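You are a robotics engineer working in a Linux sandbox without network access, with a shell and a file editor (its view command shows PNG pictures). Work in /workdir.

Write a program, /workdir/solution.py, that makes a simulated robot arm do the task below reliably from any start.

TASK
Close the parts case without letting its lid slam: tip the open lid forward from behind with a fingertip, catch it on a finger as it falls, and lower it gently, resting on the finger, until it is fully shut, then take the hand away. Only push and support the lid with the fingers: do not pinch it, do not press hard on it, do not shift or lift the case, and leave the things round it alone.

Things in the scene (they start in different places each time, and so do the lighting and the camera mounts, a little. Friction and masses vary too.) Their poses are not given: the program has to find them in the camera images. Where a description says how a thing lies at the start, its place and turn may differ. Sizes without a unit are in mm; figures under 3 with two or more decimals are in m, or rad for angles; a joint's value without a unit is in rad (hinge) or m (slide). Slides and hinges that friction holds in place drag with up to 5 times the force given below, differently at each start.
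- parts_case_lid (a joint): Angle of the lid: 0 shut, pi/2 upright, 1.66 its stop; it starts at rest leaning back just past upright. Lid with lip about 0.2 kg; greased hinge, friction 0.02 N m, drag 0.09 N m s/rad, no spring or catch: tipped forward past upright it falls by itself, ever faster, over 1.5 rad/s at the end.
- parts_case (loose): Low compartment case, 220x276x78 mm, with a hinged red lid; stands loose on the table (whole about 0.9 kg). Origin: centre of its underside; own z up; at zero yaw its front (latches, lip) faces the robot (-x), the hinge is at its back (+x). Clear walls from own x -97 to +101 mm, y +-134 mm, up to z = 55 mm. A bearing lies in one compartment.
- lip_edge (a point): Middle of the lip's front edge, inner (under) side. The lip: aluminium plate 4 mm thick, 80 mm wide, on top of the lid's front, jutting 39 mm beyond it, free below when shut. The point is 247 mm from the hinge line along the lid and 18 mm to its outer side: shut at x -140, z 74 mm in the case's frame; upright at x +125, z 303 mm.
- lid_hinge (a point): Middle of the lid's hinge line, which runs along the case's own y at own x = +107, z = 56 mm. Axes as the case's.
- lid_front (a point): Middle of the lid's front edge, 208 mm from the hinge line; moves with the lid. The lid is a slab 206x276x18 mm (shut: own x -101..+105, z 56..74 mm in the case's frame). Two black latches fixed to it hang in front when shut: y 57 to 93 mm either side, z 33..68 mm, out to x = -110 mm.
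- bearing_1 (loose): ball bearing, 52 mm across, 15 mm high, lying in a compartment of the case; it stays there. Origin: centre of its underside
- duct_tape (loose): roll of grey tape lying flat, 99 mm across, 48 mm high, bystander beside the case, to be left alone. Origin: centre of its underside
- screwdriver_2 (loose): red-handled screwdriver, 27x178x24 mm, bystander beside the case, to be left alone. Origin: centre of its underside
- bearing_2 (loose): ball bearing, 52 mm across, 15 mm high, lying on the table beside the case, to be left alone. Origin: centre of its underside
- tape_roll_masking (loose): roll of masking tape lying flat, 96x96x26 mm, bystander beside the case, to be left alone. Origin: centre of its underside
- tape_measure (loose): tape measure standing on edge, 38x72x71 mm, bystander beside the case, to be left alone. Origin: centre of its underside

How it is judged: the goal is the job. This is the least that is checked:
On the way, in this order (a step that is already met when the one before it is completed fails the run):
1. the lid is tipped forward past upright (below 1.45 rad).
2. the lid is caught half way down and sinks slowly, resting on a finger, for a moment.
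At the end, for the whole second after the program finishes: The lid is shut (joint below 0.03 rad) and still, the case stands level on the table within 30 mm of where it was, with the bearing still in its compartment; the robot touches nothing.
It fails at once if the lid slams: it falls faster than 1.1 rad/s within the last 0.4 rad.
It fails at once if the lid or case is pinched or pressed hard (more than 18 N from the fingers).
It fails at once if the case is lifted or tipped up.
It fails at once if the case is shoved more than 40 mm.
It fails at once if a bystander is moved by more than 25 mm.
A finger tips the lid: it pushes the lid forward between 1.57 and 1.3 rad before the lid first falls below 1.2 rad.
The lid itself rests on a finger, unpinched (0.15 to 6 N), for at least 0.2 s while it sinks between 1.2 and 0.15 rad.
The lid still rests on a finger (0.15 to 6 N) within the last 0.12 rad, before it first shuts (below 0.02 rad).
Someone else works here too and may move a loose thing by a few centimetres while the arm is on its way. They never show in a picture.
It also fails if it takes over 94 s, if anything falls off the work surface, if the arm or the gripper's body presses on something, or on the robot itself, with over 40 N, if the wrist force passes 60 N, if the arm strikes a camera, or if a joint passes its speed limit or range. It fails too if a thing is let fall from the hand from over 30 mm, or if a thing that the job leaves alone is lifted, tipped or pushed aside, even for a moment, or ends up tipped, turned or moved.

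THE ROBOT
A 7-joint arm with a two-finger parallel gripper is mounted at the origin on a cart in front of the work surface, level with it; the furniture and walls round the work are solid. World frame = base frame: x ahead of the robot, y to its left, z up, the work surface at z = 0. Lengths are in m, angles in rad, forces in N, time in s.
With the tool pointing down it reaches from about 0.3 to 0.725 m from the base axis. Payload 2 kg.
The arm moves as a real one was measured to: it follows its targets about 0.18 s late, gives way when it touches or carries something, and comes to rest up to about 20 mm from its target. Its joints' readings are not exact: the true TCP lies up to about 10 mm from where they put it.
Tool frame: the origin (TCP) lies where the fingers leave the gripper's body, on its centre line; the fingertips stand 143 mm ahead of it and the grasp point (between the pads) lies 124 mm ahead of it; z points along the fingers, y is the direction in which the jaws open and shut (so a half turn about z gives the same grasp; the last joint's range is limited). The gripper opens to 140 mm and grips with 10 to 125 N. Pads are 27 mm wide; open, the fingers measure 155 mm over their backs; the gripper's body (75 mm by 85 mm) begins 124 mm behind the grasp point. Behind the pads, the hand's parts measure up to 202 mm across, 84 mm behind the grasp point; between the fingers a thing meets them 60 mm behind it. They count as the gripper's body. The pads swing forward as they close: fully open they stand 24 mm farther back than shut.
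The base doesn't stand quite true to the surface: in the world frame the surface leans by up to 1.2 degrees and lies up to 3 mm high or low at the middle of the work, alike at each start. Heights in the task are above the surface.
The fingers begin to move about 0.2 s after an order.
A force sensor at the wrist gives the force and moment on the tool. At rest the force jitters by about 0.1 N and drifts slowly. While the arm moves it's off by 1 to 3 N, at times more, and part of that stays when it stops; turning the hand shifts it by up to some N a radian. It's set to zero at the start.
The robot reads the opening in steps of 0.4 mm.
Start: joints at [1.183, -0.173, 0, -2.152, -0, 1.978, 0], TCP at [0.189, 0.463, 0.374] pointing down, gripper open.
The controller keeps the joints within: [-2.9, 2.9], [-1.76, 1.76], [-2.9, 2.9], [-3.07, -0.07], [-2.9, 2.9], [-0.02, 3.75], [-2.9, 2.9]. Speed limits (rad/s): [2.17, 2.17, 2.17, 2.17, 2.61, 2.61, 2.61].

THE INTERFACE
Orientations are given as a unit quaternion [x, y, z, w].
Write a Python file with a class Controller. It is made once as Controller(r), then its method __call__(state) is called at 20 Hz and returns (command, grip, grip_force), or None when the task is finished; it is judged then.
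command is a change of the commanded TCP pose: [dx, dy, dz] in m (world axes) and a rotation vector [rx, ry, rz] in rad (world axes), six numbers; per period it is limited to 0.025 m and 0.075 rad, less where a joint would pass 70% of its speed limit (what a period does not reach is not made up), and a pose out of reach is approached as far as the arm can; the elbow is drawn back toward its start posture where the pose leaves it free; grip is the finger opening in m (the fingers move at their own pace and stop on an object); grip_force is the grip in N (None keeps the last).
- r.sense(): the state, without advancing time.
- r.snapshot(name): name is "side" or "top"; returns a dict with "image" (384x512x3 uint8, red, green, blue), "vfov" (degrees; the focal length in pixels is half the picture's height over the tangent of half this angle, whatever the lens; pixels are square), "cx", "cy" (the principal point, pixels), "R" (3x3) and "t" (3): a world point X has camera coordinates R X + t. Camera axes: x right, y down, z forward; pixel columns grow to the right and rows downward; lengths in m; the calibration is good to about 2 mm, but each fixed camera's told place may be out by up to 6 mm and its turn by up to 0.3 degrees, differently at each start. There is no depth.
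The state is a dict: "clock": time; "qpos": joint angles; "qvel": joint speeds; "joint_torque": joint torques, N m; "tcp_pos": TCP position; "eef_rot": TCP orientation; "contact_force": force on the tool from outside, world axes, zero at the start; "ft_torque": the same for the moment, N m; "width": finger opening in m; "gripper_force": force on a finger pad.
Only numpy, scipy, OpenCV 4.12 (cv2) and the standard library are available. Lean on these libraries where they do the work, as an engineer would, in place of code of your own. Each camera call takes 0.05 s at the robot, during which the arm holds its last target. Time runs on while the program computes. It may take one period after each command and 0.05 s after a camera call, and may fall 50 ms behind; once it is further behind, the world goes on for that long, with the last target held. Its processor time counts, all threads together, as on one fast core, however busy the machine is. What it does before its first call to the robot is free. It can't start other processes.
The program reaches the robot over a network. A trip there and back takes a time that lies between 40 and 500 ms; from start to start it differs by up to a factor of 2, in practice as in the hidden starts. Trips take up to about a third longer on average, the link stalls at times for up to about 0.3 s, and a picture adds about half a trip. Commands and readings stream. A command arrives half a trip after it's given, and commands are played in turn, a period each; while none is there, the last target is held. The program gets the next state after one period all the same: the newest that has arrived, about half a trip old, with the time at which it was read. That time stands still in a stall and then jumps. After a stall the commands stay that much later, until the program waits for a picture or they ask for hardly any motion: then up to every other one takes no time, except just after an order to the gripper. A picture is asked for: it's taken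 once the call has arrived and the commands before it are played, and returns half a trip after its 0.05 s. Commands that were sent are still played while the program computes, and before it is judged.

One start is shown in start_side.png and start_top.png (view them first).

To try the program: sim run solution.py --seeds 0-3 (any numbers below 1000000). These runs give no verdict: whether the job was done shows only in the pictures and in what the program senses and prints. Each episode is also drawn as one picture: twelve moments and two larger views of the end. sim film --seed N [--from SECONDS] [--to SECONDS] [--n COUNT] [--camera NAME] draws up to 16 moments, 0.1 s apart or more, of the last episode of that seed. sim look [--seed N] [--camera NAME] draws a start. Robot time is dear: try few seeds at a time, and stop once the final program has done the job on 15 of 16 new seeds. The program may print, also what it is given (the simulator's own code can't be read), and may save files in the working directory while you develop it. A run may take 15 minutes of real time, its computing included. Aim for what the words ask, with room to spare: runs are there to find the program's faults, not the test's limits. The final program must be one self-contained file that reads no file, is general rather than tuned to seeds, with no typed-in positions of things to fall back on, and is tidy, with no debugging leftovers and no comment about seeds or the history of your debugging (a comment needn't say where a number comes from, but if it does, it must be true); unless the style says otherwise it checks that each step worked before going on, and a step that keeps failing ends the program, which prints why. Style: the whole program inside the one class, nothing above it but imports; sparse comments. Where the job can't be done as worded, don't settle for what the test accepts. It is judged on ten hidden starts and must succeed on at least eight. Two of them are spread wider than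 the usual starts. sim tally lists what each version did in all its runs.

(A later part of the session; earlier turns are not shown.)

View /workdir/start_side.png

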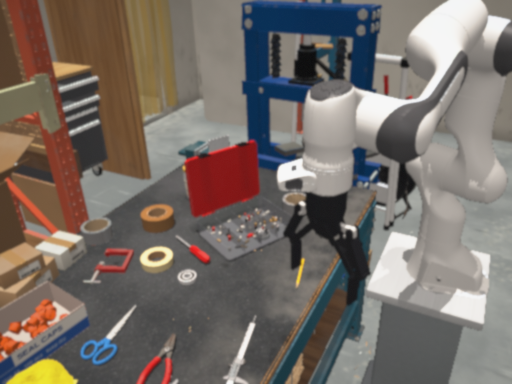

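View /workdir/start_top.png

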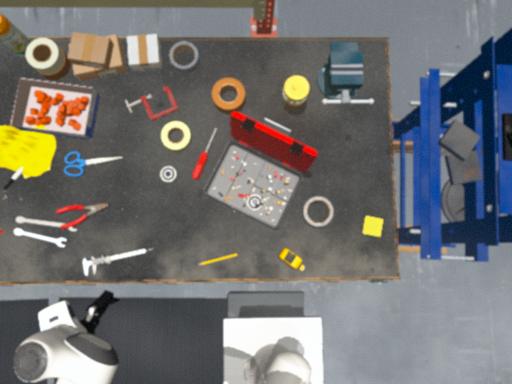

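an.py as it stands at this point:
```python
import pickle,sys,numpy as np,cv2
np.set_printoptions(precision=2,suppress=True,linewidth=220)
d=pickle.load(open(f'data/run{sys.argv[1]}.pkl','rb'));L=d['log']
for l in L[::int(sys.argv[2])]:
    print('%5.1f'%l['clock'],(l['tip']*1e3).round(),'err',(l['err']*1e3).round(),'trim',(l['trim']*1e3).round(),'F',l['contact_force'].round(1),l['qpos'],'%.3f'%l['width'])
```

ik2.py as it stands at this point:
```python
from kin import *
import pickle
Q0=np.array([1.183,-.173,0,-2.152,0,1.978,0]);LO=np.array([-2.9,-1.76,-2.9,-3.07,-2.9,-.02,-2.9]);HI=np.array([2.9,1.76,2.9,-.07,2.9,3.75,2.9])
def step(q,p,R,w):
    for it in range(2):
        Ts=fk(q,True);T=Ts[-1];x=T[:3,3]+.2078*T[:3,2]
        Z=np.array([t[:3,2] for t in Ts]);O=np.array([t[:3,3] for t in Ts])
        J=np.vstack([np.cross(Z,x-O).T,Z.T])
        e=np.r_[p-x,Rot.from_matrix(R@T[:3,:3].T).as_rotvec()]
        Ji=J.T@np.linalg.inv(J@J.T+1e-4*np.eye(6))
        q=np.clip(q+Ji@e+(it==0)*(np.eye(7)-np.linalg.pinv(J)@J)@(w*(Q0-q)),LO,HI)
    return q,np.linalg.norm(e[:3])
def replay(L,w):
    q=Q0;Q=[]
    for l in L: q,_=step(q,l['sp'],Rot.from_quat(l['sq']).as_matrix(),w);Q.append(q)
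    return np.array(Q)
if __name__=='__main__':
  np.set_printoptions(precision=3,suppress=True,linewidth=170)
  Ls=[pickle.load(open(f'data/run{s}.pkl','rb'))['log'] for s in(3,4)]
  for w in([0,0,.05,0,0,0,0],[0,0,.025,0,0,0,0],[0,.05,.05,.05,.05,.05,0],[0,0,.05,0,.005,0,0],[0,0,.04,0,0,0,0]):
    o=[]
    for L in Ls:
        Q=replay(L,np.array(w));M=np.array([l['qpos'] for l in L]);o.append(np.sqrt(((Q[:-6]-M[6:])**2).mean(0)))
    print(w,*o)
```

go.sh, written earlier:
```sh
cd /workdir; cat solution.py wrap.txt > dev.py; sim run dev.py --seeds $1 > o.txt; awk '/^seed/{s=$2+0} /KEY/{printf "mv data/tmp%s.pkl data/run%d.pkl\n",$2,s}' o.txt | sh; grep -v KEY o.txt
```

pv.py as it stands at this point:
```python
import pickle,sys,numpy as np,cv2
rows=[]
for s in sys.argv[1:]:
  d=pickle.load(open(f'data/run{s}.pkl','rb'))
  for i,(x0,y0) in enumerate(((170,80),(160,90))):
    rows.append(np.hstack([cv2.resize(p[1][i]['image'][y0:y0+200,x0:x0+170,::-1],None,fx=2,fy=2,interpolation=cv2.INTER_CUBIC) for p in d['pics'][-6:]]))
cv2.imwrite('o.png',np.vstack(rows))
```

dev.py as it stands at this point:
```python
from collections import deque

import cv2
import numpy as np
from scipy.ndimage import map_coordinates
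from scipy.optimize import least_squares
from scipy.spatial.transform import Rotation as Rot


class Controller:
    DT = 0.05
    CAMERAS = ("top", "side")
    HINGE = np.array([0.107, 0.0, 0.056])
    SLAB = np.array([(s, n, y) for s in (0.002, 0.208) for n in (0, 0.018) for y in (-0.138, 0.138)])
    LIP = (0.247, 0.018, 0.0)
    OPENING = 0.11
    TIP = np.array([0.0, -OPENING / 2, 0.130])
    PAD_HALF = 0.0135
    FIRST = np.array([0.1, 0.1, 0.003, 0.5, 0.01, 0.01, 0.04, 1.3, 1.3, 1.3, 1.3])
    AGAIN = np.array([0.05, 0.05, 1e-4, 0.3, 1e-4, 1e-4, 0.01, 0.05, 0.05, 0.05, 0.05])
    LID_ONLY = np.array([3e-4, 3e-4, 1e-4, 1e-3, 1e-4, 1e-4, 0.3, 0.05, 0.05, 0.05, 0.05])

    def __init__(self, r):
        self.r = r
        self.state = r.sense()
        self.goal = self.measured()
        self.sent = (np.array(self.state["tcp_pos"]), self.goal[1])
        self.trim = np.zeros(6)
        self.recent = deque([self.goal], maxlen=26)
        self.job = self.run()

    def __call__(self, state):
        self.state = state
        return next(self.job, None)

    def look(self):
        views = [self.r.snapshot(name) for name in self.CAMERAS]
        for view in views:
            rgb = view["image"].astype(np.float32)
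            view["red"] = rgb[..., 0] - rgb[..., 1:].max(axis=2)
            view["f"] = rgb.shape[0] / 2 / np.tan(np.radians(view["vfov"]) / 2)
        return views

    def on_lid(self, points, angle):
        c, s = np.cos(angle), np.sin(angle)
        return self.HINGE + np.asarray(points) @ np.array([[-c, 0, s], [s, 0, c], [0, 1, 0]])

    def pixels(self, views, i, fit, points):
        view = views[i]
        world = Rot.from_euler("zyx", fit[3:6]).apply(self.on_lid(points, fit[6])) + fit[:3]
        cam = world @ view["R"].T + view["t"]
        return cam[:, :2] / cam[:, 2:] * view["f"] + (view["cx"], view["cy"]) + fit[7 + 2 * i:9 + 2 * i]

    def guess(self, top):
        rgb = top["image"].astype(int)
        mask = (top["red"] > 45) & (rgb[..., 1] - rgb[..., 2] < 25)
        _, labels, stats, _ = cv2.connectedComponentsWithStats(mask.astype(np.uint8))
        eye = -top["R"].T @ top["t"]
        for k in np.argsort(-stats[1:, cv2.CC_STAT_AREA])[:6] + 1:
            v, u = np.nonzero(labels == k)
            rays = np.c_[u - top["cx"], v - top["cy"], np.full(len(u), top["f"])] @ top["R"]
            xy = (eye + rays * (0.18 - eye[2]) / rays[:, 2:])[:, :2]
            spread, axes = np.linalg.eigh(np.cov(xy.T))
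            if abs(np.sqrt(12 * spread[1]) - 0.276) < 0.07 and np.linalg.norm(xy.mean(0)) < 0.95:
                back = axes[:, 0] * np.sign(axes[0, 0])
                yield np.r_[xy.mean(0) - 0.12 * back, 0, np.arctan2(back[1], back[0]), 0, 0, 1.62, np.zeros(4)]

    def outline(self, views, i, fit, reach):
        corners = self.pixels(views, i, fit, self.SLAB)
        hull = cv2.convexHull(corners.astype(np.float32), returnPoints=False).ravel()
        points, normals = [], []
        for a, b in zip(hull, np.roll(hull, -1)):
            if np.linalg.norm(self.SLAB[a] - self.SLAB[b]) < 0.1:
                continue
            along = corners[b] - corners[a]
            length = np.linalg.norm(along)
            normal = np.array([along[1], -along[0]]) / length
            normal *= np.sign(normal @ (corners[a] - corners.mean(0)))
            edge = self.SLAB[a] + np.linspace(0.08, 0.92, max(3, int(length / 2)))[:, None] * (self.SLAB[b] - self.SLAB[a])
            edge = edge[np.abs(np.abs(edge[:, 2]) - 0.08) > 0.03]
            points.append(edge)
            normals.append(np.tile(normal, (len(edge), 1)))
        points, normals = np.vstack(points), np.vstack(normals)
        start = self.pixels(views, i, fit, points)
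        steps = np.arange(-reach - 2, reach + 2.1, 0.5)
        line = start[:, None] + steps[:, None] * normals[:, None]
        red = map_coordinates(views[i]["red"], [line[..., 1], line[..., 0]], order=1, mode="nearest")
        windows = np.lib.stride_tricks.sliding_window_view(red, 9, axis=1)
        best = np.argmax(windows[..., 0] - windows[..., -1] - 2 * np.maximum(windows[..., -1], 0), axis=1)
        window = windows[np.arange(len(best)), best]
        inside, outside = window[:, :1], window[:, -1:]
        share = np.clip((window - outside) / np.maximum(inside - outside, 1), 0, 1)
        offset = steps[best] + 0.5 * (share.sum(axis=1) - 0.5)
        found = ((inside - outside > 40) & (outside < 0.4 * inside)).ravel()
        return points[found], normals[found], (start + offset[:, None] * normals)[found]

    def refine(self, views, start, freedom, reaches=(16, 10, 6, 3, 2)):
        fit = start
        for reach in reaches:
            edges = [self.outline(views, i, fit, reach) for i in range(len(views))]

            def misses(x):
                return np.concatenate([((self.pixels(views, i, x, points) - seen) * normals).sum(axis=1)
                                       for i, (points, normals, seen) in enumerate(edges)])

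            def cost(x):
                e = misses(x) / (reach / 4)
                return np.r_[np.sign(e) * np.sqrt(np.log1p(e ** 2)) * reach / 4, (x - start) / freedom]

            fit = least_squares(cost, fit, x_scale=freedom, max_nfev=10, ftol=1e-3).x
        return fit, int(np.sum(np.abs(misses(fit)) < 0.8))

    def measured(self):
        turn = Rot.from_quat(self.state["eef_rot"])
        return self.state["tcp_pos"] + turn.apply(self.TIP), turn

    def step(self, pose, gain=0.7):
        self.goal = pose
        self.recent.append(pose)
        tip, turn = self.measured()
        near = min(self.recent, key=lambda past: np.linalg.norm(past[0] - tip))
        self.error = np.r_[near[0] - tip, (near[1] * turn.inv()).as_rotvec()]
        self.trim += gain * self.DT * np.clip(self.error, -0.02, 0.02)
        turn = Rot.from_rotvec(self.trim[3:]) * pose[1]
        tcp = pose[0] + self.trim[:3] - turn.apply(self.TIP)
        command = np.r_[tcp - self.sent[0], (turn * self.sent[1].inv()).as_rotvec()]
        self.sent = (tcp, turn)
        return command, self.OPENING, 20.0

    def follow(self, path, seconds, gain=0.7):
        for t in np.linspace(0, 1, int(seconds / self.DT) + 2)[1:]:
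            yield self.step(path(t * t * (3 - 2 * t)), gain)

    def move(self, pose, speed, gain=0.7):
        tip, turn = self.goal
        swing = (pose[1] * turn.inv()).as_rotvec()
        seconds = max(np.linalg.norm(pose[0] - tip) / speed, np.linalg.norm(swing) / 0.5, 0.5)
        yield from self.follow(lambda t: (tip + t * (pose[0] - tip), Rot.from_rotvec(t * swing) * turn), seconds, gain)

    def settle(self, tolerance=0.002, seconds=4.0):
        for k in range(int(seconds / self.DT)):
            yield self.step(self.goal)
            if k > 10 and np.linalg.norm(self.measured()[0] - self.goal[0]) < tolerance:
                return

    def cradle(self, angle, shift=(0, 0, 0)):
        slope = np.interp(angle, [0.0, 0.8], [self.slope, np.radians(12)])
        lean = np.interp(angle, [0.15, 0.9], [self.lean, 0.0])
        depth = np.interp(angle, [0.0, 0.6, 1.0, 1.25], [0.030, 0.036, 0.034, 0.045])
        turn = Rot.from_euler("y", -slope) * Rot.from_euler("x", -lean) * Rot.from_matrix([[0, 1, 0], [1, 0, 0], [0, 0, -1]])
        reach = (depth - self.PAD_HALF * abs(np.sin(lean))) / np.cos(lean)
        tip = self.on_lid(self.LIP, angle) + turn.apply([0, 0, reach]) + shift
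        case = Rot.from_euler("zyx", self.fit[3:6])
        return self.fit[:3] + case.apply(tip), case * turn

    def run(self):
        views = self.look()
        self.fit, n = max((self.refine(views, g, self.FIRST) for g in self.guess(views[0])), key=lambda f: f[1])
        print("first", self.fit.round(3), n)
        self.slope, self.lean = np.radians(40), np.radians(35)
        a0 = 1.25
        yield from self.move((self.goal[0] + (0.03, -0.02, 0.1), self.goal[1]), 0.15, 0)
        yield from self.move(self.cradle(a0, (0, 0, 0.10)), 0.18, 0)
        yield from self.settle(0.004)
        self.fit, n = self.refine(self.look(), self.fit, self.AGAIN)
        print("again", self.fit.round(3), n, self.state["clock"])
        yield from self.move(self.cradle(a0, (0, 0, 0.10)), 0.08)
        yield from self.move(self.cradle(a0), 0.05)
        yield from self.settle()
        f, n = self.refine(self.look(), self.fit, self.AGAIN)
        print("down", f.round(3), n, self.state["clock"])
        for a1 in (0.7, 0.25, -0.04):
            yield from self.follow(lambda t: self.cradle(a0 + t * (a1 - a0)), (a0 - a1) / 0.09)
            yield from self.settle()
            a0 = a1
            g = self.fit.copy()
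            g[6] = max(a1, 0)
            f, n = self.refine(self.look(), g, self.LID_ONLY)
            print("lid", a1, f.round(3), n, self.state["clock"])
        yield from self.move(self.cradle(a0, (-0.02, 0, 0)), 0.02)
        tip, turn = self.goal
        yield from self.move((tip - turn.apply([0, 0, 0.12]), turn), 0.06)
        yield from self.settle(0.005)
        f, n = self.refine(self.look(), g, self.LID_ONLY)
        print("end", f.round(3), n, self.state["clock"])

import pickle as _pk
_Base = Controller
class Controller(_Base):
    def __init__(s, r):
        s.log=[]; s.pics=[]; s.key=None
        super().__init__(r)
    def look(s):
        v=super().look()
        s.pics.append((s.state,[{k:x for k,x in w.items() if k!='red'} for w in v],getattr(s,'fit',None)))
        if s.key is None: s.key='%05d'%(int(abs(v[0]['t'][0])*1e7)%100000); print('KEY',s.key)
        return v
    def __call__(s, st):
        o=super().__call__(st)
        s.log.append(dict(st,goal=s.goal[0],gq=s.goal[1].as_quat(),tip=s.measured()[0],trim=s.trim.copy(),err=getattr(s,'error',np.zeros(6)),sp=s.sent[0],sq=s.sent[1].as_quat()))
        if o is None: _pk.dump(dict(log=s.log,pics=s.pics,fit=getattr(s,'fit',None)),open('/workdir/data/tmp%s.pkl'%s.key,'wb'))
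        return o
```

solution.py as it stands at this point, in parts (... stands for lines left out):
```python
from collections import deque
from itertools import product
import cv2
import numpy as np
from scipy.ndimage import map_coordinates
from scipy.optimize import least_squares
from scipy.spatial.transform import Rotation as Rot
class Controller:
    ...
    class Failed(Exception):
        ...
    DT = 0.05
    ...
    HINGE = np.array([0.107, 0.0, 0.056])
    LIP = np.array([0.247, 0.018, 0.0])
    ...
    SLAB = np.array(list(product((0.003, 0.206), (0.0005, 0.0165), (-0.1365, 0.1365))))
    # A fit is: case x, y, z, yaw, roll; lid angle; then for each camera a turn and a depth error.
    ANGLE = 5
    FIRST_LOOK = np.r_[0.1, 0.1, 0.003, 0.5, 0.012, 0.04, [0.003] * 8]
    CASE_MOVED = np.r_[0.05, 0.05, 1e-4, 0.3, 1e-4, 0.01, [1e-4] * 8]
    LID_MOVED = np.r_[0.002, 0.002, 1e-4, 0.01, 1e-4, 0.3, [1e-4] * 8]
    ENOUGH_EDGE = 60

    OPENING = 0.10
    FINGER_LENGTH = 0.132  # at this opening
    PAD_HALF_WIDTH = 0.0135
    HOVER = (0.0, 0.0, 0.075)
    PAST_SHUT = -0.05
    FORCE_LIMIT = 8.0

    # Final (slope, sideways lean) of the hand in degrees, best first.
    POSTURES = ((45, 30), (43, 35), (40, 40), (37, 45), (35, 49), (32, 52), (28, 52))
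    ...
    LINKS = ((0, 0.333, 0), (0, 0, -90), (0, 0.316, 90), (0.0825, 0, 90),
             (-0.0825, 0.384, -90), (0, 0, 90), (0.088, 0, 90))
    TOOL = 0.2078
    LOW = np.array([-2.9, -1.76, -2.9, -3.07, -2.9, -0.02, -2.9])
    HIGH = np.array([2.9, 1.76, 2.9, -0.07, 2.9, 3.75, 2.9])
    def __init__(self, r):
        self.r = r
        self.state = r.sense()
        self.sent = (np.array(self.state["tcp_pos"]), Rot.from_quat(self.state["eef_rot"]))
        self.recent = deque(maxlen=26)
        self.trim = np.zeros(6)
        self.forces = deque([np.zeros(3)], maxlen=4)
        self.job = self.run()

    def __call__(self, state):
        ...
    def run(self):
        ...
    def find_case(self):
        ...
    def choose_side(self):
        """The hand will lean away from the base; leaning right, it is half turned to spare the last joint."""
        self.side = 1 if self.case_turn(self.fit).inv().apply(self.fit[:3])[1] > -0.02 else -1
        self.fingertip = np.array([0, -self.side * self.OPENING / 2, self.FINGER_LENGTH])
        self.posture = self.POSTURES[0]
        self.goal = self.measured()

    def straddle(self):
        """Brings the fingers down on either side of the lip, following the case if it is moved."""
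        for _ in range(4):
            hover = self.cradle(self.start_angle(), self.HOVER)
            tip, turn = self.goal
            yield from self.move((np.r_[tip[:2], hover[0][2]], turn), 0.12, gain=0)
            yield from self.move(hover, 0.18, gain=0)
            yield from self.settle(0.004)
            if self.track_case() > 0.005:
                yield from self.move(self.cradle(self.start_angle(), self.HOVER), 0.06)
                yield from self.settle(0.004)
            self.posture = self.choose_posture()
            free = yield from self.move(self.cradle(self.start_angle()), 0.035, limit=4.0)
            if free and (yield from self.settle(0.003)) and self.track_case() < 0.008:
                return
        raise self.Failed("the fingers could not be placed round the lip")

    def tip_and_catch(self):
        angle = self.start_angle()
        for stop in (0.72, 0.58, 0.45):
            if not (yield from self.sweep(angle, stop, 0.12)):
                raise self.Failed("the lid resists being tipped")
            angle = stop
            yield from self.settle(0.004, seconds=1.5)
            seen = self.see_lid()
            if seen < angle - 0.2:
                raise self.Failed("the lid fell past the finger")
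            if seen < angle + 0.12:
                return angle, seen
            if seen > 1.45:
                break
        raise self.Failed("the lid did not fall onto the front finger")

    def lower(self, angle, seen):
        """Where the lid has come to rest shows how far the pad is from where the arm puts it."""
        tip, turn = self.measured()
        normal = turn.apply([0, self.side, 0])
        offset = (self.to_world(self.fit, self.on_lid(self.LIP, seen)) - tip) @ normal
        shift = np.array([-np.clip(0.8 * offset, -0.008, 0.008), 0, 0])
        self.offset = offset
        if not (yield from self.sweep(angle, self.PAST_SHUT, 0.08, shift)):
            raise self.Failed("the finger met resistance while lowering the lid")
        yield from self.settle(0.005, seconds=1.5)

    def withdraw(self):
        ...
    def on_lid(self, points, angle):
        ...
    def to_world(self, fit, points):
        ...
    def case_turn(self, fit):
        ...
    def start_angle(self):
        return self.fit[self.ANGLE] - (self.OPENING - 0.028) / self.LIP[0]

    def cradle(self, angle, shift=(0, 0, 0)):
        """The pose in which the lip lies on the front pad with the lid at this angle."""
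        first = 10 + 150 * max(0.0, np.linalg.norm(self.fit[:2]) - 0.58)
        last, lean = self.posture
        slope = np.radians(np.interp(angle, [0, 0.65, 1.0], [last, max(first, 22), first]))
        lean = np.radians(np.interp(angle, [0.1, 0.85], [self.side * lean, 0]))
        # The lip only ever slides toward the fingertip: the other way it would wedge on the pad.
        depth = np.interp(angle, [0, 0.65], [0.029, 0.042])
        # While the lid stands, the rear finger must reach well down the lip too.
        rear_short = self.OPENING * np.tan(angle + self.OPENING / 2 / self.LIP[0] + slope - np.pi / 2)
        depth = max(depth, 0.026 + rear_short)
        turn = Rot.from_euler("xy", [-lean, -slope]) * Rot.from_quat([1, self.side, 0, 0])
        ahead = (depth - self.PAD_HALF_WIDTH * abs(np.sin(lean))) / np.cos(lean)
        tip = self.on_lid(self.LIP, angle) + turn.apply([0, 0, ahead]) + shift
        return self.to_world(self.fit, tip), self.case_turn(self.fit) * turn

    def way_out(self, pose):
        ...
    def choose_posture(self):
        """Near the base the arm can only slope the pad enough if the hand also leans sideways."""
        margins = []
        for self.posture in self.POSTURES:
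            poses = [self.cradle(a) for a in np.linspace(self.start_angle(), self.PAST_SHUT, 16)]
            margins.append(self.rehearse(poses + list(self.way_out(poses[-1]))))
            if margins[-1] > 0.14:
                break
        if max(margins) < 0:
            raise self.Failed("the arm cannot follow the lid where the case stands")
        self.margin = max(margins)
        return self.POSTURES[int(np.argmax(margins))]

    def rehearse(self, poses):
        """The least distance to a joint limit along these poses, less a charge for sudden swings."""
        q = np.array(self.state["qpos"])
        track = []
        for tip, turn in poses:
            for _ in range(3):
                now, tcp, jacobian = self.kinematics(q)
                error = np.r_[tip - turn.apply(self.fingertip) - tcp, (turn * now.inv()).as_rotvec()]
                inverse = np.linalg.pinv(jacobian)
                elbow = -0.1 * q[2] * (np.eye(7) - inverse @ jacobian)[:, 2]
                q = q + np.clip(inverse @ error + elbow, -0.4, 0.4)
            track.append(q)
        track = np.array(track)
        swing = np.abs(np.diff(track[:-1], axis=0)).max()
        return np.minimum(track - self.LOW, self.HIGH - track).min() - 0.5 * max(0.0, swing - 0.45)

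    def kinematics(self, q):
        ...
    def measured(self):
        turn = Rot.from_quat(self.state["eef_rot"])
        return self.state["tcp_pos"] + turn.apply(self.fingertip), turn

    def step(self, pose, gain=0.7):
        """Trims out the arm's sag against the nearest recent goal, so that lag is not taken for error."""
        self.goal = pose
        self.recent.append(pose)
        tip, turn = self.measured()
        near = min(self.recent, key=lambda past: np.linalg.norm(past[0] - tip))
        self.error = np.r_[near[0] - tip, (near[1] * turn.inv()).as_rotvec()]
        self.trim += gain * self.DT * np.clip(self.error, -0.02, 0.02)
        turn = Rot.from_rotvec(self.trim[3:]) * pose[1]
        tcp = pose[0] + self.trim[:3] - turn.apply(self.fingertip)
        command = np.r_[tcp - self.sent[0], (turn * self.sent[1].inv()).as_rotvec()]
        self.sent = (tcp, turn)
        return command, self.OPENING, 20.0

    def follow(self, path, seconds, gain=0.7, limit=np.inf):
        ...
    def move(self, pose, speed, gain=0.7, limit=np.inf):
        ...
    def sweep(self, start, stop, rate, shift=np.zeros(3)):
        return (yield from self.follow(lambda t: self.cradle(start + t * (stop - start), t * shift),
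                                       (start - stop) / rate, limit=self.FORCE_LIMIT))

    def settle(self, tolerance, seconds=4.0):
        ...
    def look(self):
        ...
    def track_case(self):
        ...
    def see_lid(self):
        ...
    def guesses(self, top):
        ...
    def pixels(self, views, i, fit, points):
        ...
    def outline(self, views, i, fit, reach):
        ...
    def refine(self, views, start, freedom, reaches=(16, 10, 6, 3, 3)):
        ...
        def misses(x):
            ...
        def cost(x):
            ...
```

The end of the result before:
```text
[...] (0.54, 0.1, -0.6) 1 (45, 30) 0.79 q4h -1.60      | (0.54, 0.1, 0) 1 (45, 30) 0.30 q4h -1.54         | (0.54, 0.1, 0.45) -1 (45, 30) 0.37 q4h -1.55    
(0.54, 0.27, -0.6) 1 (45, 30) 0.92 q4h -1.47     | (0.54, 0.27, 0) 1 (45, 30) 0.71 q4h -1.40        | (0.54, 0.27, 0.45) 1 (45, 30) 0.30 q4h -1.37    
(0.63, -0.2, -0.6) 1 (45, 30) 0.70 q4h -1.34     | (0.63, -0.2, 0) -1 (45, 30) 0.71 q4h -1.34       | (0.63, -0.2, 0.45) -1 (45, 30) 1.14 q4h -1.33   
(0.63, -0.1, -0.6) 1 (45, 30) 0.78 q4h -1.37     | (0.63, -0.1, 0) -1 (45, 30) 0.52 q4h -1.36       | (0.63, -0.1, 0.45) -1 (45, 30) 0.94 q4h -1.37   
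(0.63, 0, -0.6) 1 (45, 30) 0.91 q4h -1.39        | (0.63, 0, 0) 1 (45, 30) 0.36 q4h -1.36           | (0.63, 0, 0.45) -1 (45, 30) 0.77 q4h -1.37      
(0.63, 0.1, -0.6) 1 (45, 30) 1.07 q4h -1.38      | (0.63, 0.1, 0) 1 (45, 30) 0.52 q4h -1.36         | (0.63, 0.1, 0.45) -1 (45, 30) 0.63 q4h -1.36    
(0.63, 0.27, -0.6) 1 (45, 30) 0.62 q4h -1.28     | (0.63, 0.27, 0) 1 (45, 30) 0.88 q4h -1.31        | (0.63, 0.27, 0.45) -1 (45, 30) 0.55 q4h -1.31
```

```bash
cd /workdir; python - <<'E'
s=open('solution.py').read()
def R(a,b):
    global s
    assert s.count(a)==1,a
    s=s.replace(a,b)
R('''        for _ in range(4):
            hover = self.cradle(self.start_angle(), self.HOVER)
            tip, turn = self.goal
            yield from self.move((np.r_[tip[:2], hover[0][2]], turn), 0.12, gain=0)
''','''        for attempt in range(4):
            hover = self.cradle(self.start_angle(), self.HOVER)
            tip, turn = self.goal
            if attempt == 0 and self.side < 0:
                turn = Rot.from_euler("z", -0.6) * turn  # starts the half turn the way the last joint allows
            yield from self.move((np.r_[tip[:2], hover[0][2]], turn), 0.12, gain=0)
''')
open('solution.py','w').write(s)
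E
time sh go.sh 2,3,4,9 || true
cat > plot.py <<'E'
import pickle,sys,numpy as np,cv2
from scipy.spatial.transform import Rotation as Rot
ims=[]
for s in sys.argv[1:]:
    d=pickle.load(open(f'data/run{s}.pkl','rb'));L=d['log'];Rz=Rot.from_euler('z',d['fit'][3]).inv()
    t=np.array([l['clock'] for l in L]);F=Rz.apply([l['contact_force'] for l in L]);E=Rz.apply([l['err'][:3] for l in L]);a=np.array([l['ang'] for l in L])
    im=np.full((300,950,3),255,np.uint8);X=(t-8)*20
    for y0,n in((90,3),(230,2)):
        for k in range(-n,n+1): cv2.line(im,(0,y0+k*25),(950,y0+k*25),(150,)*3 if k==0 else (225,)*3,1)
    for k in range(10,56,5): cv2.putText(im,str(k),((k-8)*20,298),0,.35,(0,0,0))
    pl=lambda y,c:cv2.polylines(im,[np.c_[X,y].round().astype(np.int32)],False,c,1)
    for i,c in enumerate(((0,0,255),(0,170,0),(255,0,0))):
        pl(90-25*np.convolve(F[:,i],np.ones(3)/3,'same'),c);pl(230-5000*E[:,i],c)
    pl(230-a*100,(0,0,0));cv2.putText(im,s,(5,15),0,.6,(0,0,0));ims.append(im)
if len(ims)%2: ims.append(ims[0]*0)
cv2.imwrite('o.png',np.vstack([np.hstack(ims[i:i+2]) for i in range(0,len(ims),2)]))
E
python plot.py 2 3 4 9
```

View /workdir/o.png

```text
seed 2: ran (37.86 s, 0.74 s of it while the program computed)
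  peaks (forces smoothed over 0.04 s; joint_speed as a share of its limit): {'wrist_N': 1.48, 'joint_speed': 0.26}
  printed:
    t=6.6 case [ 0.569  0.009 -0.001 -0.366  0.018  1.647] moved 0.3 mm
    t=10.6 case [ 0.569  0.009 -0.001 -0.365  0.018  1.645] moved 0.9 mm
    t=17.6 lid 0.716 (hand 0.72) n=106 shift [ 0.7  1.5 -6.7]
    t=34.6 lid -0.015 (hand -0.05) n=142 shift [ 1.1  1.8 -5.2]
    The lid is shut.
    side 1 (45, 30) joint margin 0.51 offset 0.3
seed 3: ran (40.06 s, 0.98 s of it while the program computed)
  peaks (forces smoothed over 0.04 s; joint_speed as a share of its limit): {'wrist_N': 1.65, 'joint_speed': 0.25}
  printed:
    t=7.7 case [ 0.48  -0.029  0.001 -0.034  0.004  1.607] moved 1.0 mm
    t=12.7 case [ 0.48  -0.028  0.001 -0.034  0.004  1.606] moved 0.4 mm
    t=19.6 lid 0.721 (hand 0.72) n=107 shift [-0.1 -0.2  6.1]
    t=36.7 lid -0.016 (hand -0.05) n=155 shift [0.3 0.  2.9]
    The lid is shut.
    side 1 (35, 49) joint margin 0.14 offset -1.4
seed 4: ran (38.03 s, 0.53 s of it while the program computed)
  peaks (forces smoothed over 0.04 s; joint_speed as a share of its limit): {'wrist_N': 2.02, 'joint_speed': 0.27}
  printed:
    t=6.5 case [ 0.55   0.119 -0.002 -0.137  0.011  1.631] moved 0.3 mm
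    t=10.7 case [ 0.55   0.118 -0.002 -0.137  0.011  1.63 ] moved 0.2 mm
    t=17.8 lid 0.681 (hand 0.72) n=98 shift [ -0.7   2.3 -10.8]
    t=34.8 lid -0.008 (hand -0.05) n=157 shift [-0.   2.2 -5.9]
    The lid is shut.
    side 1 (45, 30) joint margin 0.48 offset -7.4
seed 9: ran (41.18 s, 1.07 s of it while the program computed)
  peaks (forces smoothed over 0.04 s; joint_speed as a share of its limit): {'wrist_N': 1.48, 'joint_speed': 0.26}
  printed:
    t=8.5 case [ 0.561 -0.112 -0.004  0.164  0.001  1.627] moved 1.2 mm
    t=12.5 case [ 0.562 -0.113 -0.004  0.162  0.001  1.626] moved 0.4 mm
    t=19.4 lid 1.105 (hand 0.72) n=86 shift [ 1.2  0.6 -3.1]
    t=22.8 lid 0.598 (hand 0.58) n=112 shift [ 2.1 -2.  16.1]
    t=38.1 lid 0.010 (hand -0.05) n=145 shift [-0.3  0.9 -1.6]
    The lid is shut.
    side -1 (45, 30) joint margin 0.52 offset 6.0
seed 2 drawn, picture: /workdir/pics/film_30_2.png
seed 3 drawn, picture: /workdir/pics/film_30_3.png
seed 4 drawn, picture: /workdir/pics/film_30_4.png
seed 9 drawn, picture: /workdir/pics/film_30_9.png
4 run

real	1m48.156s
user	0m0.078s
sys	0m0.039s
```

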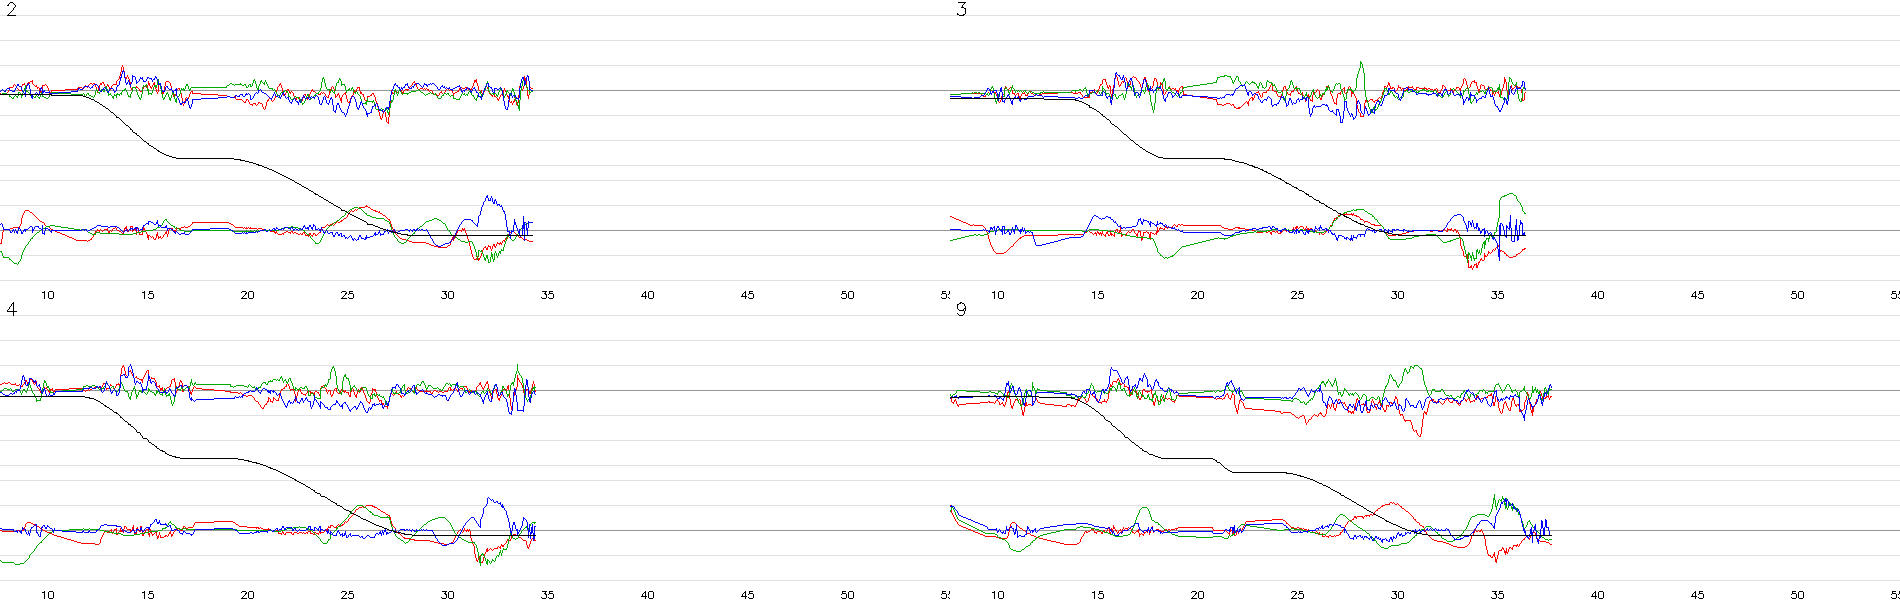

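```bash
cd /workdir; python - <<'E'
s=open('solution.py').read()
def R(a,b):
    global s
    assert s.count(a)==1,a
    s=s.replace(a,b)
R('''    OPENING = 0.10
    FINGER_LENGTH = 0.132  # at this opening
''','''    WIDE, NARROW = 0.10, 0.062
''')
R('''        self.trim = np.zeros(6)
''','''        self.trim = np.zeros(6)
        self.opening = self.WIDE
''')
R('''        self.fingertip = np.array([0, -self.side * self.OPENING / 2, self.FINGER_LENGTH])
''','')
R('''        self.goal = self.measured()
''','''        tcp, turn = self.sent
        self.goal = tcp + turn.apply(self.fingertip(self.opening)), turn
''')
R('''        angle = self.start_angle()
        for stop in (0.72, 0.58, 0.45):''','''        """A stiff hinge lets go later, so the push goes on in stages until the lid has fallen."""
        angle = self.start_angle()
        for stop in (0.82, 0.70, 0.58, 0.46):''')
R('''                return angle, seen
''','''                return angle, self.see_lid()  # it may still have been falling
''')
R('''(self.OPENING - 0.028) / self.LIP[0]
''','''(self.WIDE - 0.028) / self.LIP[0]

    def gap(self, angle):
        """Narrow to keep the fall short; wide to straddle the lip and, low down, to clear the lid's top."""
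        return np.interp(angle, [0.15, 0.55, 1.05, 1.28], [self.WIDE, self.NARROW, self.NARROW, self.WIDE])

    def fingertip(self, opening):
        """The front fingertip's inner edge in the tool frame; the pads swing back as they open."""
        return np.array([0, -self.side * opening / 2, 0.043 + np.sqrt(0.1 ** 2 - (opening / 2 - 0.005) ** 2)])
''')
R('[0.029, 0.042]','[0.032, 0.043]')
R('''        rear_short = self.OPENING * np.tan(angle + self.OPENING / 2 / self.LIP[0] + slope - np.pi / 2)''','''        gap = self.gap(angle)
        rear_short = gap * np.tan(angle + gap / 2 / self.LIP[0] + slope - np.pi / 2)''')
R('tip - turn.apply(self.fingertip) - tcp','tip - turn.apply(self.fingertip(self.WIDE)) - tcp')
R('self.state["tcp_pos"] + turn.apply(self.fingertip)','self.state["tcp_pos"] + turn.apply(self.fingertip(self.state["width"]))')
R('self.trim[:3] - turn.apply(self.fingertip)','self.trim[:3] - turn.apply(self.fingertip(self.opening))')
R('command, self.OPENING, 20.0','command, self.opening, 20.0')
R('''        return (yield from self.follow(lambda t: self.cradle(start + t * (stop - start), t * shift),
                                       (start - stop) / rate, limit=self.FORCE_LIMIT))''','''        def path(t):
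            angle = start + t * (stop - start)
            self.opening = self.gap(angle)
            return self.cradle(angle, t * shift)

        return (yield from self.follow(path, (start - stop) / rate, limit=self.FORCE_LIMIT))''')
R('self.sweep(angle, stop, 0.12)','self.sweep(angle, stop, 0.09)')
# keep development values out of the program
R('        self.offset = offset\n','');R('        self.margin = max(margins)\n','')
R('        self.error = np.r_[near','        error = np.r_[near');R('np.clip(self.error,','np.clip(error,')
open('solution.py','w').write(s)
s=open('wrap.txt').read()
R("        s.log.append(","        tip,turn=s.measured();s.error=min([p[0]-tip for p in s.recent] or [np.zeros(3)],key=np.linalg.norm)\n        s.log.append(")
R(",'offset %.1f'%(1e3*getattr(s,'offset',np.nan))","")
R("trim=s.trim.copy()","op=s.opening,trim=s.trim.copy()")
open('wrap.txt','w').write(s)
E
sh go.sh 9,7,0,1; sed -i 's/X=(t-8)\*20/X=(t-8)*20;W=np.array([l["width"]-l["op"] for l in L])/; s/    pl(230-a\*100,(0,0,0));/    pl(280-5000*W,(200,0,200));pl(230-a*100,(0,0,0));/' plot.py; python plot.py 0 1 7 9; sim film --seed 9 --from 14 --to 40 --n 16 --camera side
```

View /workdir/o.png

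```text
seed 9: ran (42.98 s, 1.08 s of it while the program computed)
  peaks (forces smoothed over 0.04 s; joint_speed as a share of its limit): {'wrist_N': 1.63, 'joint_speed': 0.27}
  printed:
    t=8.5 case [ 0.561 -0.112 -0.004  0.164  0.001  1.627] moved 1.2 mm
    t=12.5 case [ 0.562 -0.113 -0.004  0.162  0.001  1.626] moved 0.4 mm
    t=20.0 lid 0.846 (hand 0.82) n=87 shift [ 2.2 -2.  18. ]
    t=20.0 lid 0.840 (hand 0.82) n=96 shift [0.8 0.1 6.5]
    t=39.8 lid 0.010 (hand -0.05) n=145 shift [-0.3  0.9 -1.1]
    The lid is shut.
    side -1 (45, 30) joint margin 0.49
seed 7: ran (42.13 s, 1.22 s of it while the program computed)
  peaks (forces smoothed over 0.04 s; joint_speed as a share of its limit): {'wrist_N': 1.71, 'joint_speed': 0.26}
  printed:
    t=6.2 case [ 0.537  0.202  0.    -0.02   0.009  1.615] moved 0.2 mm
    t=10.5 case [ 0.538  0.202  0.    -0.019  0.009  1.615] moved 0.2 mm
    t=18.3 lid 0.810 (hand 0.82) n=105 shift [ 0.3  0.4 -9.8]
    t=18.3 lid 0.809 (hand 0.82) n=105 shift [ 0.3  0.5 -9.2]
    t=38.7 lid -0.021 (hand -0.05) n=162 shift [0.  0.8 1.2]
    The lid is shut.
    side 1 (45, 30) joint margin 0.51
seed 0: ran (47.13 s, 0.99 s of it while the program computed)
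  peaks (forces smoothed over 0.04 s; joint_speed as a share of its limit): {'wrist_N': 1.73, 'joint_speed': 0.36}
  printed:
    t=9.4 case [ 0.554 -0.065 -0.002 -0.122  0.008  1.639] moved 1.9 mm
    t=14.0 case [ 0.555 -0.065 -0.002 -0.124  0.008  1.64 ] moved 1.1 mm
    t=22.1 lid 0.797 (hand 0.82) n=102 shift [ 1.   1.  -1.3]
    t=22.1 lid 0.797 (hand 0.82) n=102 shift [ 1.   1.  -1.7]
    t=43.4 lid -0.007 (hand -0.05) n=152 shift [ 1.   1.2 -1. ]
    The lid is shut.
    side 1 (45, 30) joint margin 0.10
seed 1: ran (44.17 s, 0.97 s of it while the program computed)
  peaks (forces smoothed over 0.04 s; joint_speed as a share of its limit): {'wrist_N': 1.93, 'joint_speed': 0.31}
  printed:
    t=8.5 case [ 0.572  0.101  0.001 -0.003  0.008  1.617] moved 0.2 mm
    t=12.8 case [ 0.572  0.1    0.001 -0.003  0.008  1.617] moved 0.5 mm
    t=20.6 lid 0.785 (hand 0.82) n=109 shift [-0.3  1.3 -0.9]
    t=20.6 lid 0.785 (hand 0.82) n=109 shift [-0.3  1.3 -0.7]
    t=40.8 lid -0.009 (hand -0.05) n=160 shift [ 0.   1.9 -4.3]
    The lid is shut.
    side 1 (45, 30) joint margin 0.39
seed 0 drawn, picture: /workdir/pics/film_34_0.png
seed 1 drawn, picture: /workdir/pics/film_34_1.png
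seed 7 drawn, picture: /workdir/pics/film_34_7.png
seed 9 drawn, picture: /workdir/pics/film_34_9.png
4 run
picture: /workdir/pics/part_0_9.png
```

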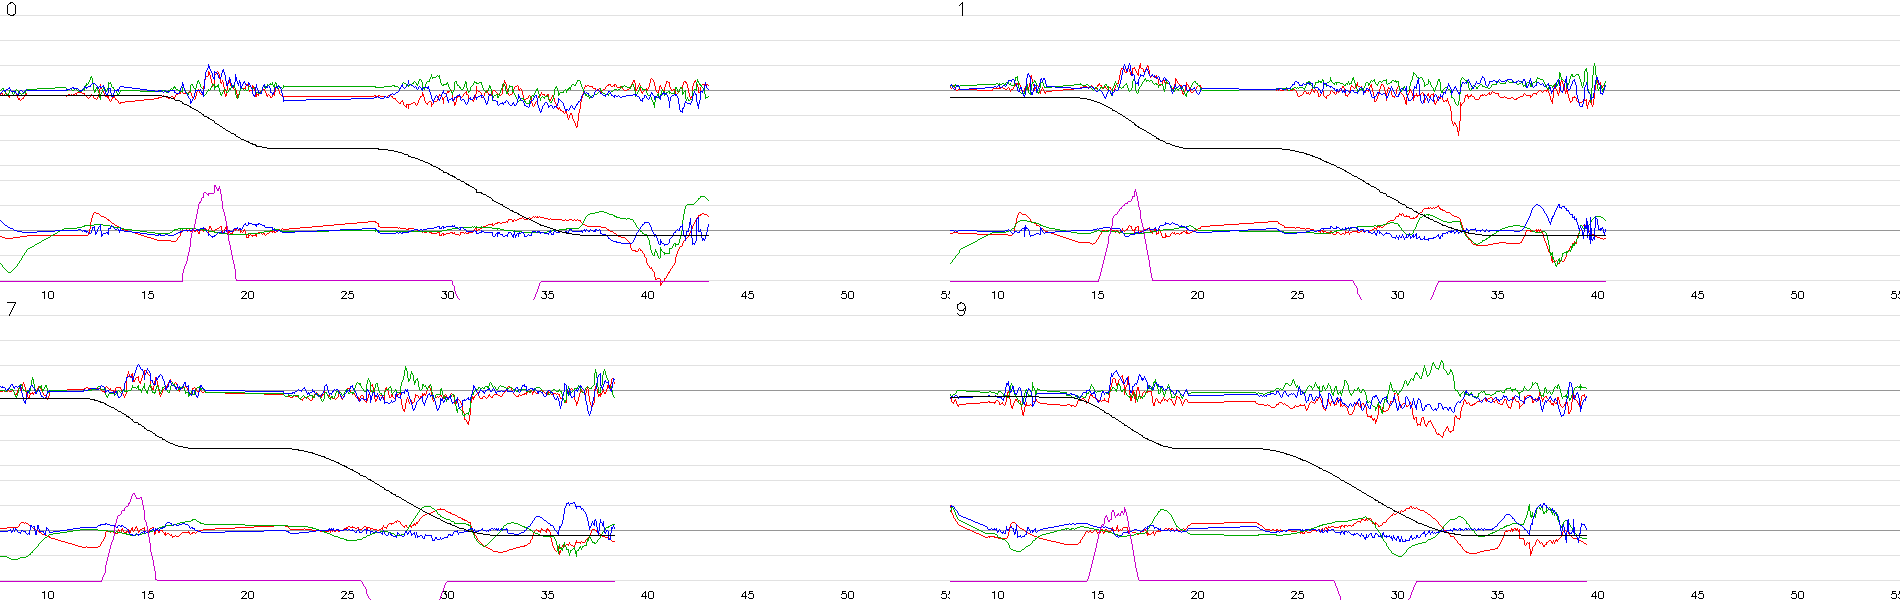

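```bash
cd /workdir; python an.py 0 12 | awk '$1>28' | sed 's/trim.*F/F/'
```

View /workdir/pics/part_0_9.png

```text
 28.4 [514. -63. 203.] err [ 0. -0. -0.] F [-0.7  0.3  0.4] [-0.11 -0.27  0.01 -2.41 -0.05  2.44 -1.51] 0.062
 29.2 [509. -64. 197.] err [-0. -0.  0.] F [-0.1  0.   0.2] [-0.13 -0.29  0.03 -2.47 -0.09  2.49 -1.47] 0.062
 29.8 [502. -64. 190.] err [-1. -0.  1.] F [-0.5  0.8  0. ] [-0.14 -0.32  0.06 -2.52 -0.14  2.54 -1.41] 0.062
 30.3 [495. -65. 182.] err [-1.  0.  1.] F [-0.2  0.2 -0.2] [-0.17 -0.35  0.09 -2.58 -0.21  2.59 -1.34] 0.062
 31.0 [485. -66. 172.] err [-1.  1.  0.] F [-0.2  0.1 -0.2] [-0.21 -0.38  0.15 -2.66 -0.29  2.66 -1.23] 0.062
 31.6 [476. -66. 161.] err [-0.  1. -0.] F [-0.5  0.1 -0.5] [-0.27 -0.42  0.23 -2.73 -0.39  2.72 -1.11] 0.062
 32.1 [467. -66. 150.] err [ 1.  1. -0.] F [-0.4  0.1  0.1] [-0.35 -0.44  0.32 -2.78 -0.5   2.78 -0.97] 0.068
 32.7 [459. -66. 138.] err [ 1.  0. -1.] F [ 0.1 -0.1 -0.3] [-0.46 -0.46  0.45 -2.83 -0.62  2.84 -0.8 ] 0.075
 33.4 [451. -66. 123.] err [ 2. -0. -1.] F [-0.1 -0.4 -0.3] [-0.62 -0.49  0.64 -2.86 -0.77  2.91 -0.58] 0.082
 34.0 [445. -66. 109.] err [ 2. -1. -0.] F [-0.1 -0.3 -0.3] [-0.78 -0.53  0.83 -2.87 -0.87  2.95 -0.39] 0.089
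 34.6 [440. -66.  95.] err [ 3. -1. -0.] F [-0.7 -0.4 -0.5] [-0.93 -0.6   1.04 -2.88 -0.93  3.   -0.22] 0.095
 35.1 [437. -66.  85.] err [ 2. -1. -0.] F [-0.1 -0.4 -0.6] [-1.02 -0.67  1.18 -2.88 -0.94  3.04 -0.11] 0.100
 35.8 [435. -67.  71.] err [ 2. -0. -0.] F [-0.5  0.2 -0.7] [-1.1  -0.77  1.32 -2.89 -0.94  3.09  0.01] 0.100
 36.4 [434. -66.  60.] err [ 2.  0. -0.] F [-1.  -0.  -0.8] [-1.14 -0.86  1.4  -2.9  -0.94  3.17  0.08] 0.100
 37.0 [434. -66.  51.] err [ 2.  0. -0.] F [-0.1  0.3 -0.2] [-1.18 -0.92  1.46 -2.91 -0.91  3.23  0.12] 0.100
 37.6 [434. -69.  47.] err [ 1.  3. -0.] F [ 0.2 -0.2 -0.3] [-1.2  -0.95  1.49 -2.91 -0.89  3.26  0.12] 0.100
 38.1 [435. -69.  44.] err [ 1.  4. -1.] F [-0.1 -0.1 -0.2] [-1.21 -0.96  1.5  -2.91 -0.87  3.27  0.12] 0.100
 38.8 [436. -68.  44.] err [-0.  3. -2.] F [ 0.3 -0.  -0.2] [-1.21 -0.96  1.51 -2.91 -0.86  3.27  0.12] 0.100
 39.3 [437. -68.  45.] err [-2.  3. -3.] F [ 0.   0.1 -0.2] [-1.21 -0.96  1.51 -2.91 -0.86  3.27  0.12] 0.100
 40.0 [430. -65.  41.] err [-4.  0.  0.] F [ 0.3  0.2 -0.4] [-1.19 -0.96  1.51 -2.92 -0.85  3.27  0.12] 0.100
 40.5 [428. -60.  42.] err [-8. -4.  0.] F [ 0.5 -0.3 -0.1] [-1.17 -0.95  1.5  -2.93 -0.85  3.27  0.12] 0.100
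 41.2 [418. -32.  60.] err [-10.  -3.  -3.] F [ 0.  -0.2 -0.1] [-0.95 -0.84  1.38 -2.95 -0.84  3.08  0.09] 0.100
 41.8 [405. -10.  70.] err [-6. -3. -0.] F [-0.1  0.3 -0.1] [-0.76 -0.76  1.26 -2.97 -0.8   2.93  0.06] 0.100
 42.3 [399. -16.  90.] err [-1.  5. -0.] F [ 0.4 -0.4 -0.6] [-0.63 -0.7   1.09 -2.96 -0.78  2.82 -0.08] 0.100
 42.9 [394. -17. 156.] err [ 4.  6. -0.] F [-0.1 -0.1 -0.8] [-0.3  -0.59  0.66 -2.8  -0.58  2.46 -0.55] 0.100
```

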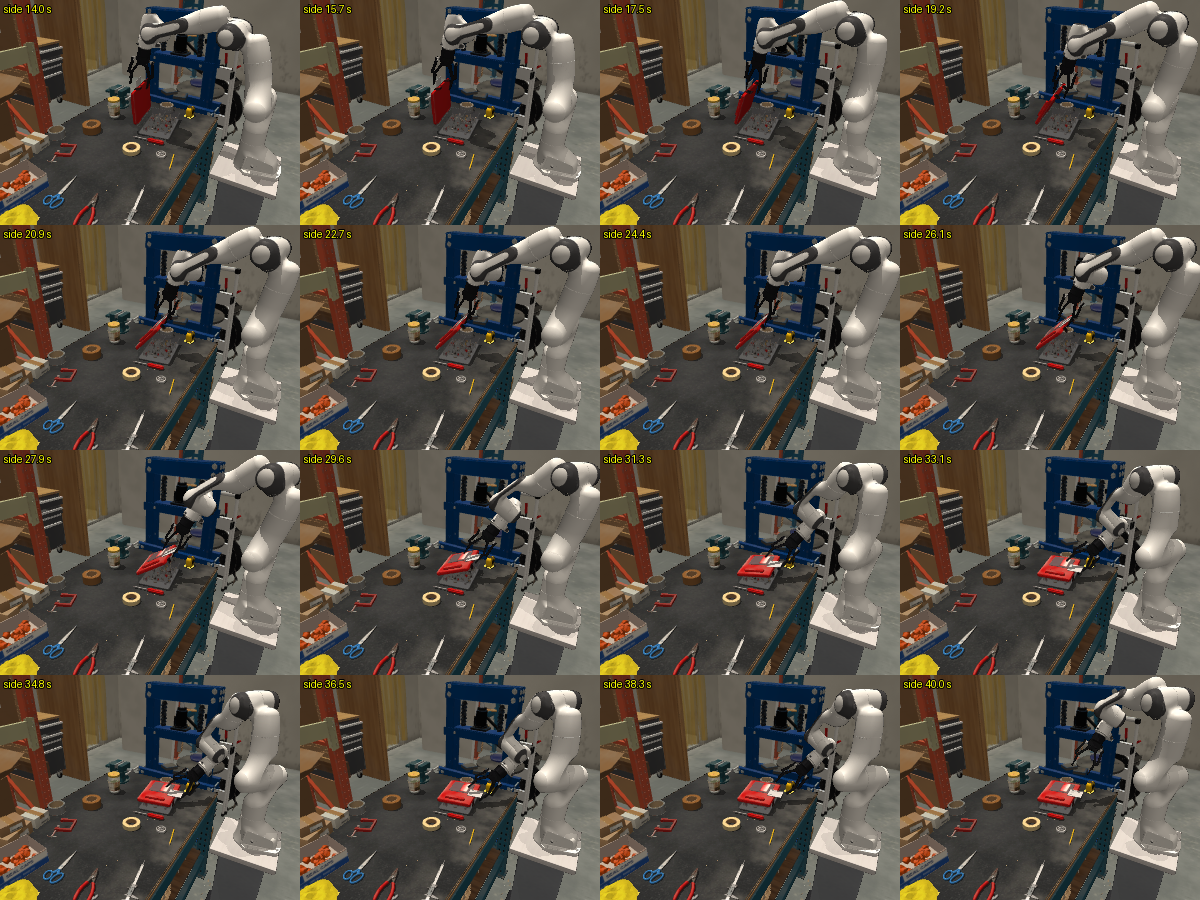

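```bash
cd /workdir; cat > cmp.py <<'E'
from ik2 import *
from solution import Controller as C
np.set_printoptions(precision=2,suppress=True,linewidth=170)
for s in(0,1,2,3,4,7,9):
    d=pickle.load(open(f'data/run{s}.pkl','rb'));L=d['log'];M=np.array([l['qpos'] for l in L])
    print(s,'real q3 %.2f q4 %.2f q6 %.2f'%(abs(M[300:,2]).max(),M[:,3].min(),M[:,5].max()),end=' | ')
    for w in(.01,.02,.03):
        Q=replay(L,np.array([0,0,w,0,0,0,0]));print('q3 %.2f q4 %.2f q6 %.2f'%(abs(Q[300:,2]).max(),Q[:,3].min(),Q[:,5].max()),end=' | ')
    print()
    c=C.__new__(C);c.fit=d['fit'];c.sent=(np.zeros(3),Rot.identity());c.opening=.1;c.choose_side();c.state=d['pics'][1][0]
    k=c.kinematics
    for c.posture in C.POSTURES[:5]:
        T=[];c.kinematics=lambda q:(T.append(q),k(q))[1]
        poses=[c.cradle(a) for a in np.linspace(c.start_angle(),-.05,16)];m=c.rehearse(poses+list(c.way_out(poses[-1])));Q=np.array(T[9:])
        print('    ',c.posture,'m %.2f q3 %.2f q4 %.2f q6 %.2f'%(m,abs(Q[:,2]).max(),Q[:,3].min(),Q[:,5].max()))
E
OMP_NUM_THREADS=1 python cmp.py
```

```text
0 real q3 1.51 q4 -2.97 q6 3.27 | q3 0.72 q4 -2.89 q6 2.84 | q3 0.76 q4 -2.89 q6 2.88 | q3 0.60 q4 -2.88 q6 2.86 | 
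     (45, 30) m 0.17 q3 0.62 q4 -2.92 q6 2.84
     (43, 35) m 0.24 q3 0.53 q4 -2.85 q6 2.74
     (40, 40) m 0.33 q3 0.47 q4 -2.77 q6 2.66
     (37, 45) m 0.41 q3 0.43 q4 -2.68 q6 2.61
     (35, 49) m 0.44 q3 0.41 q4 -2.64 q6 2.59
1 real q3 0.41 q4 -2.68 q6 2.61 | q3 0.39 q4 -2.68 q6 2.60 | q3 0.35 q4 -2.68 q6 2.61 | q3 0.29 q4 -2.68 q6 2.61 | 
     (45, 30) m 0.38 q3 0.33 q4 -2.69 q6 2.60
     (43, 35) m 0.45 q3 0.31 q4 -2.62 q6 2.55
     (40, 40) m 0.53 q3 0.28 q4 -2.54 q6 2.51
     (37, 45) m 0.59 q3 0.26 q4 -2.49 q6 2.48
     (35, 49) m 0.62 q3 0.25 q4 -2.46 q6 2.47
2 real q3 0.30 q4 -2.56 q6 2.45 | q3 0.23 q4 -2.55 q6 2.45 | q3 0.25 q4 -2.56 q6 2.46 | q3 0.21 q4 -2.56 q6 2.46 | 
     (45, 30) m 0.52 q3 0.26 q4 -2.55 q6 2.46
     (43, 35) m 0.58 q3 0.24 q4 -2.49 q6 2.42
     (40, 40) m 0.63 q3 0.21 q4 -2.44 q6 2.41
     (37, 45) m 0.68 q3 0.20 q4 -2.40 q6 2.39
     (35, 49) m 0.70 q3 0.20 q4 -2.37 q6 2.38
3 real q3 0.88 q4 -2.93 q6 2.58 | q3 0.74 q4 -2.90 q6 2.55 | q3 0.76 q4 -2.91 q6 2.59 | q3 0.61 q4 -2.91 q6 2.59 | 
     (45, 30) m -0.22 q3 1.28 q4 -3.25 q6 3.16
     (43, 35) m -0.04 q3 1.15 q4 -3.16 q6 2.82
     (40, 40) m 0.08 q3 0.94 q4 -3.02 q6 2.69
     (37, 45) m 0.13 q3 0.83 q4 -2.95 q6 2.62
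     (35, 49) m 0.18 q3 0.80 q4 -2.91 q6 2.58
4 real q3 0.32 q4 -2.59 q6 2.47 | q3 0.28 q4 -2.58 q6 2.47 | q3 0.27 q4 -2.59 q6 2.48 | q3 0.22 q4 -2.58 q6 2.48 | 
     (45, 30) m 0.48 q3 0.28 q4 -2.59 q6 2.47
     (43, 35) m 0.55 q3 0.26 q4 -2.53 q6 2.44
     (40, 40) m 0.60 q3 0.24 q4 -2.48 q6 2.42
     (37, 45) m 0.64 q3 0.22 q4 -2.43 q6 2.40
     (35, 49) m 0.67 q3 0.21 q4 -2.41 q6 2.39
7 real q3 0.30 q4 -2.56 q6 2.43 | q3 0.29 q4 -2.55 q6 2.44 | q3 0.26 q4 -2.55 q6 2.44 | q3 0.22 q4 -2.55 q6 2.44 | 
     (45, 30) m 0.54 q3 0.24 q4 -2.53 q6 2.44
     (43, 35) m 0.61 q3 0.22 q4 -2.47 q6 2.41
     (40, 40) m 0.66 q3 0.20 q4 -2.42 q6 2.39
     (37, 45) m 0.70 q3 0.19 q4 -2.38 q6 2.38
     (35, 49) m 0.73 q3 0.18 q4 -2.35 q6 2.37
9 real q3 0.31 q4 -2.58 q6 2.44 | q3 0.51 q4 -2.58 q6 2.48 | q3 0.30 q4 -2.57 q6 2.46 | q3 0.22 q4 -2.57 q6 2.45 | 
     (45, 30) m 0.53 q3 0.32 q4 -2.54 q6 2.47
     (43, 35) m 0.59 q3 0.30 q4 -2.48 q6 2.43
     (40, 40) m 0.65 q3 0.29 q4 -2.43 q6 2.41
     (37, 45) m 0.69 q3 0.28 q4 -2.39 q6 2.40
     (35, 49) m 0.72 q3 0.28 q4 -2.36 q6 2.38
```

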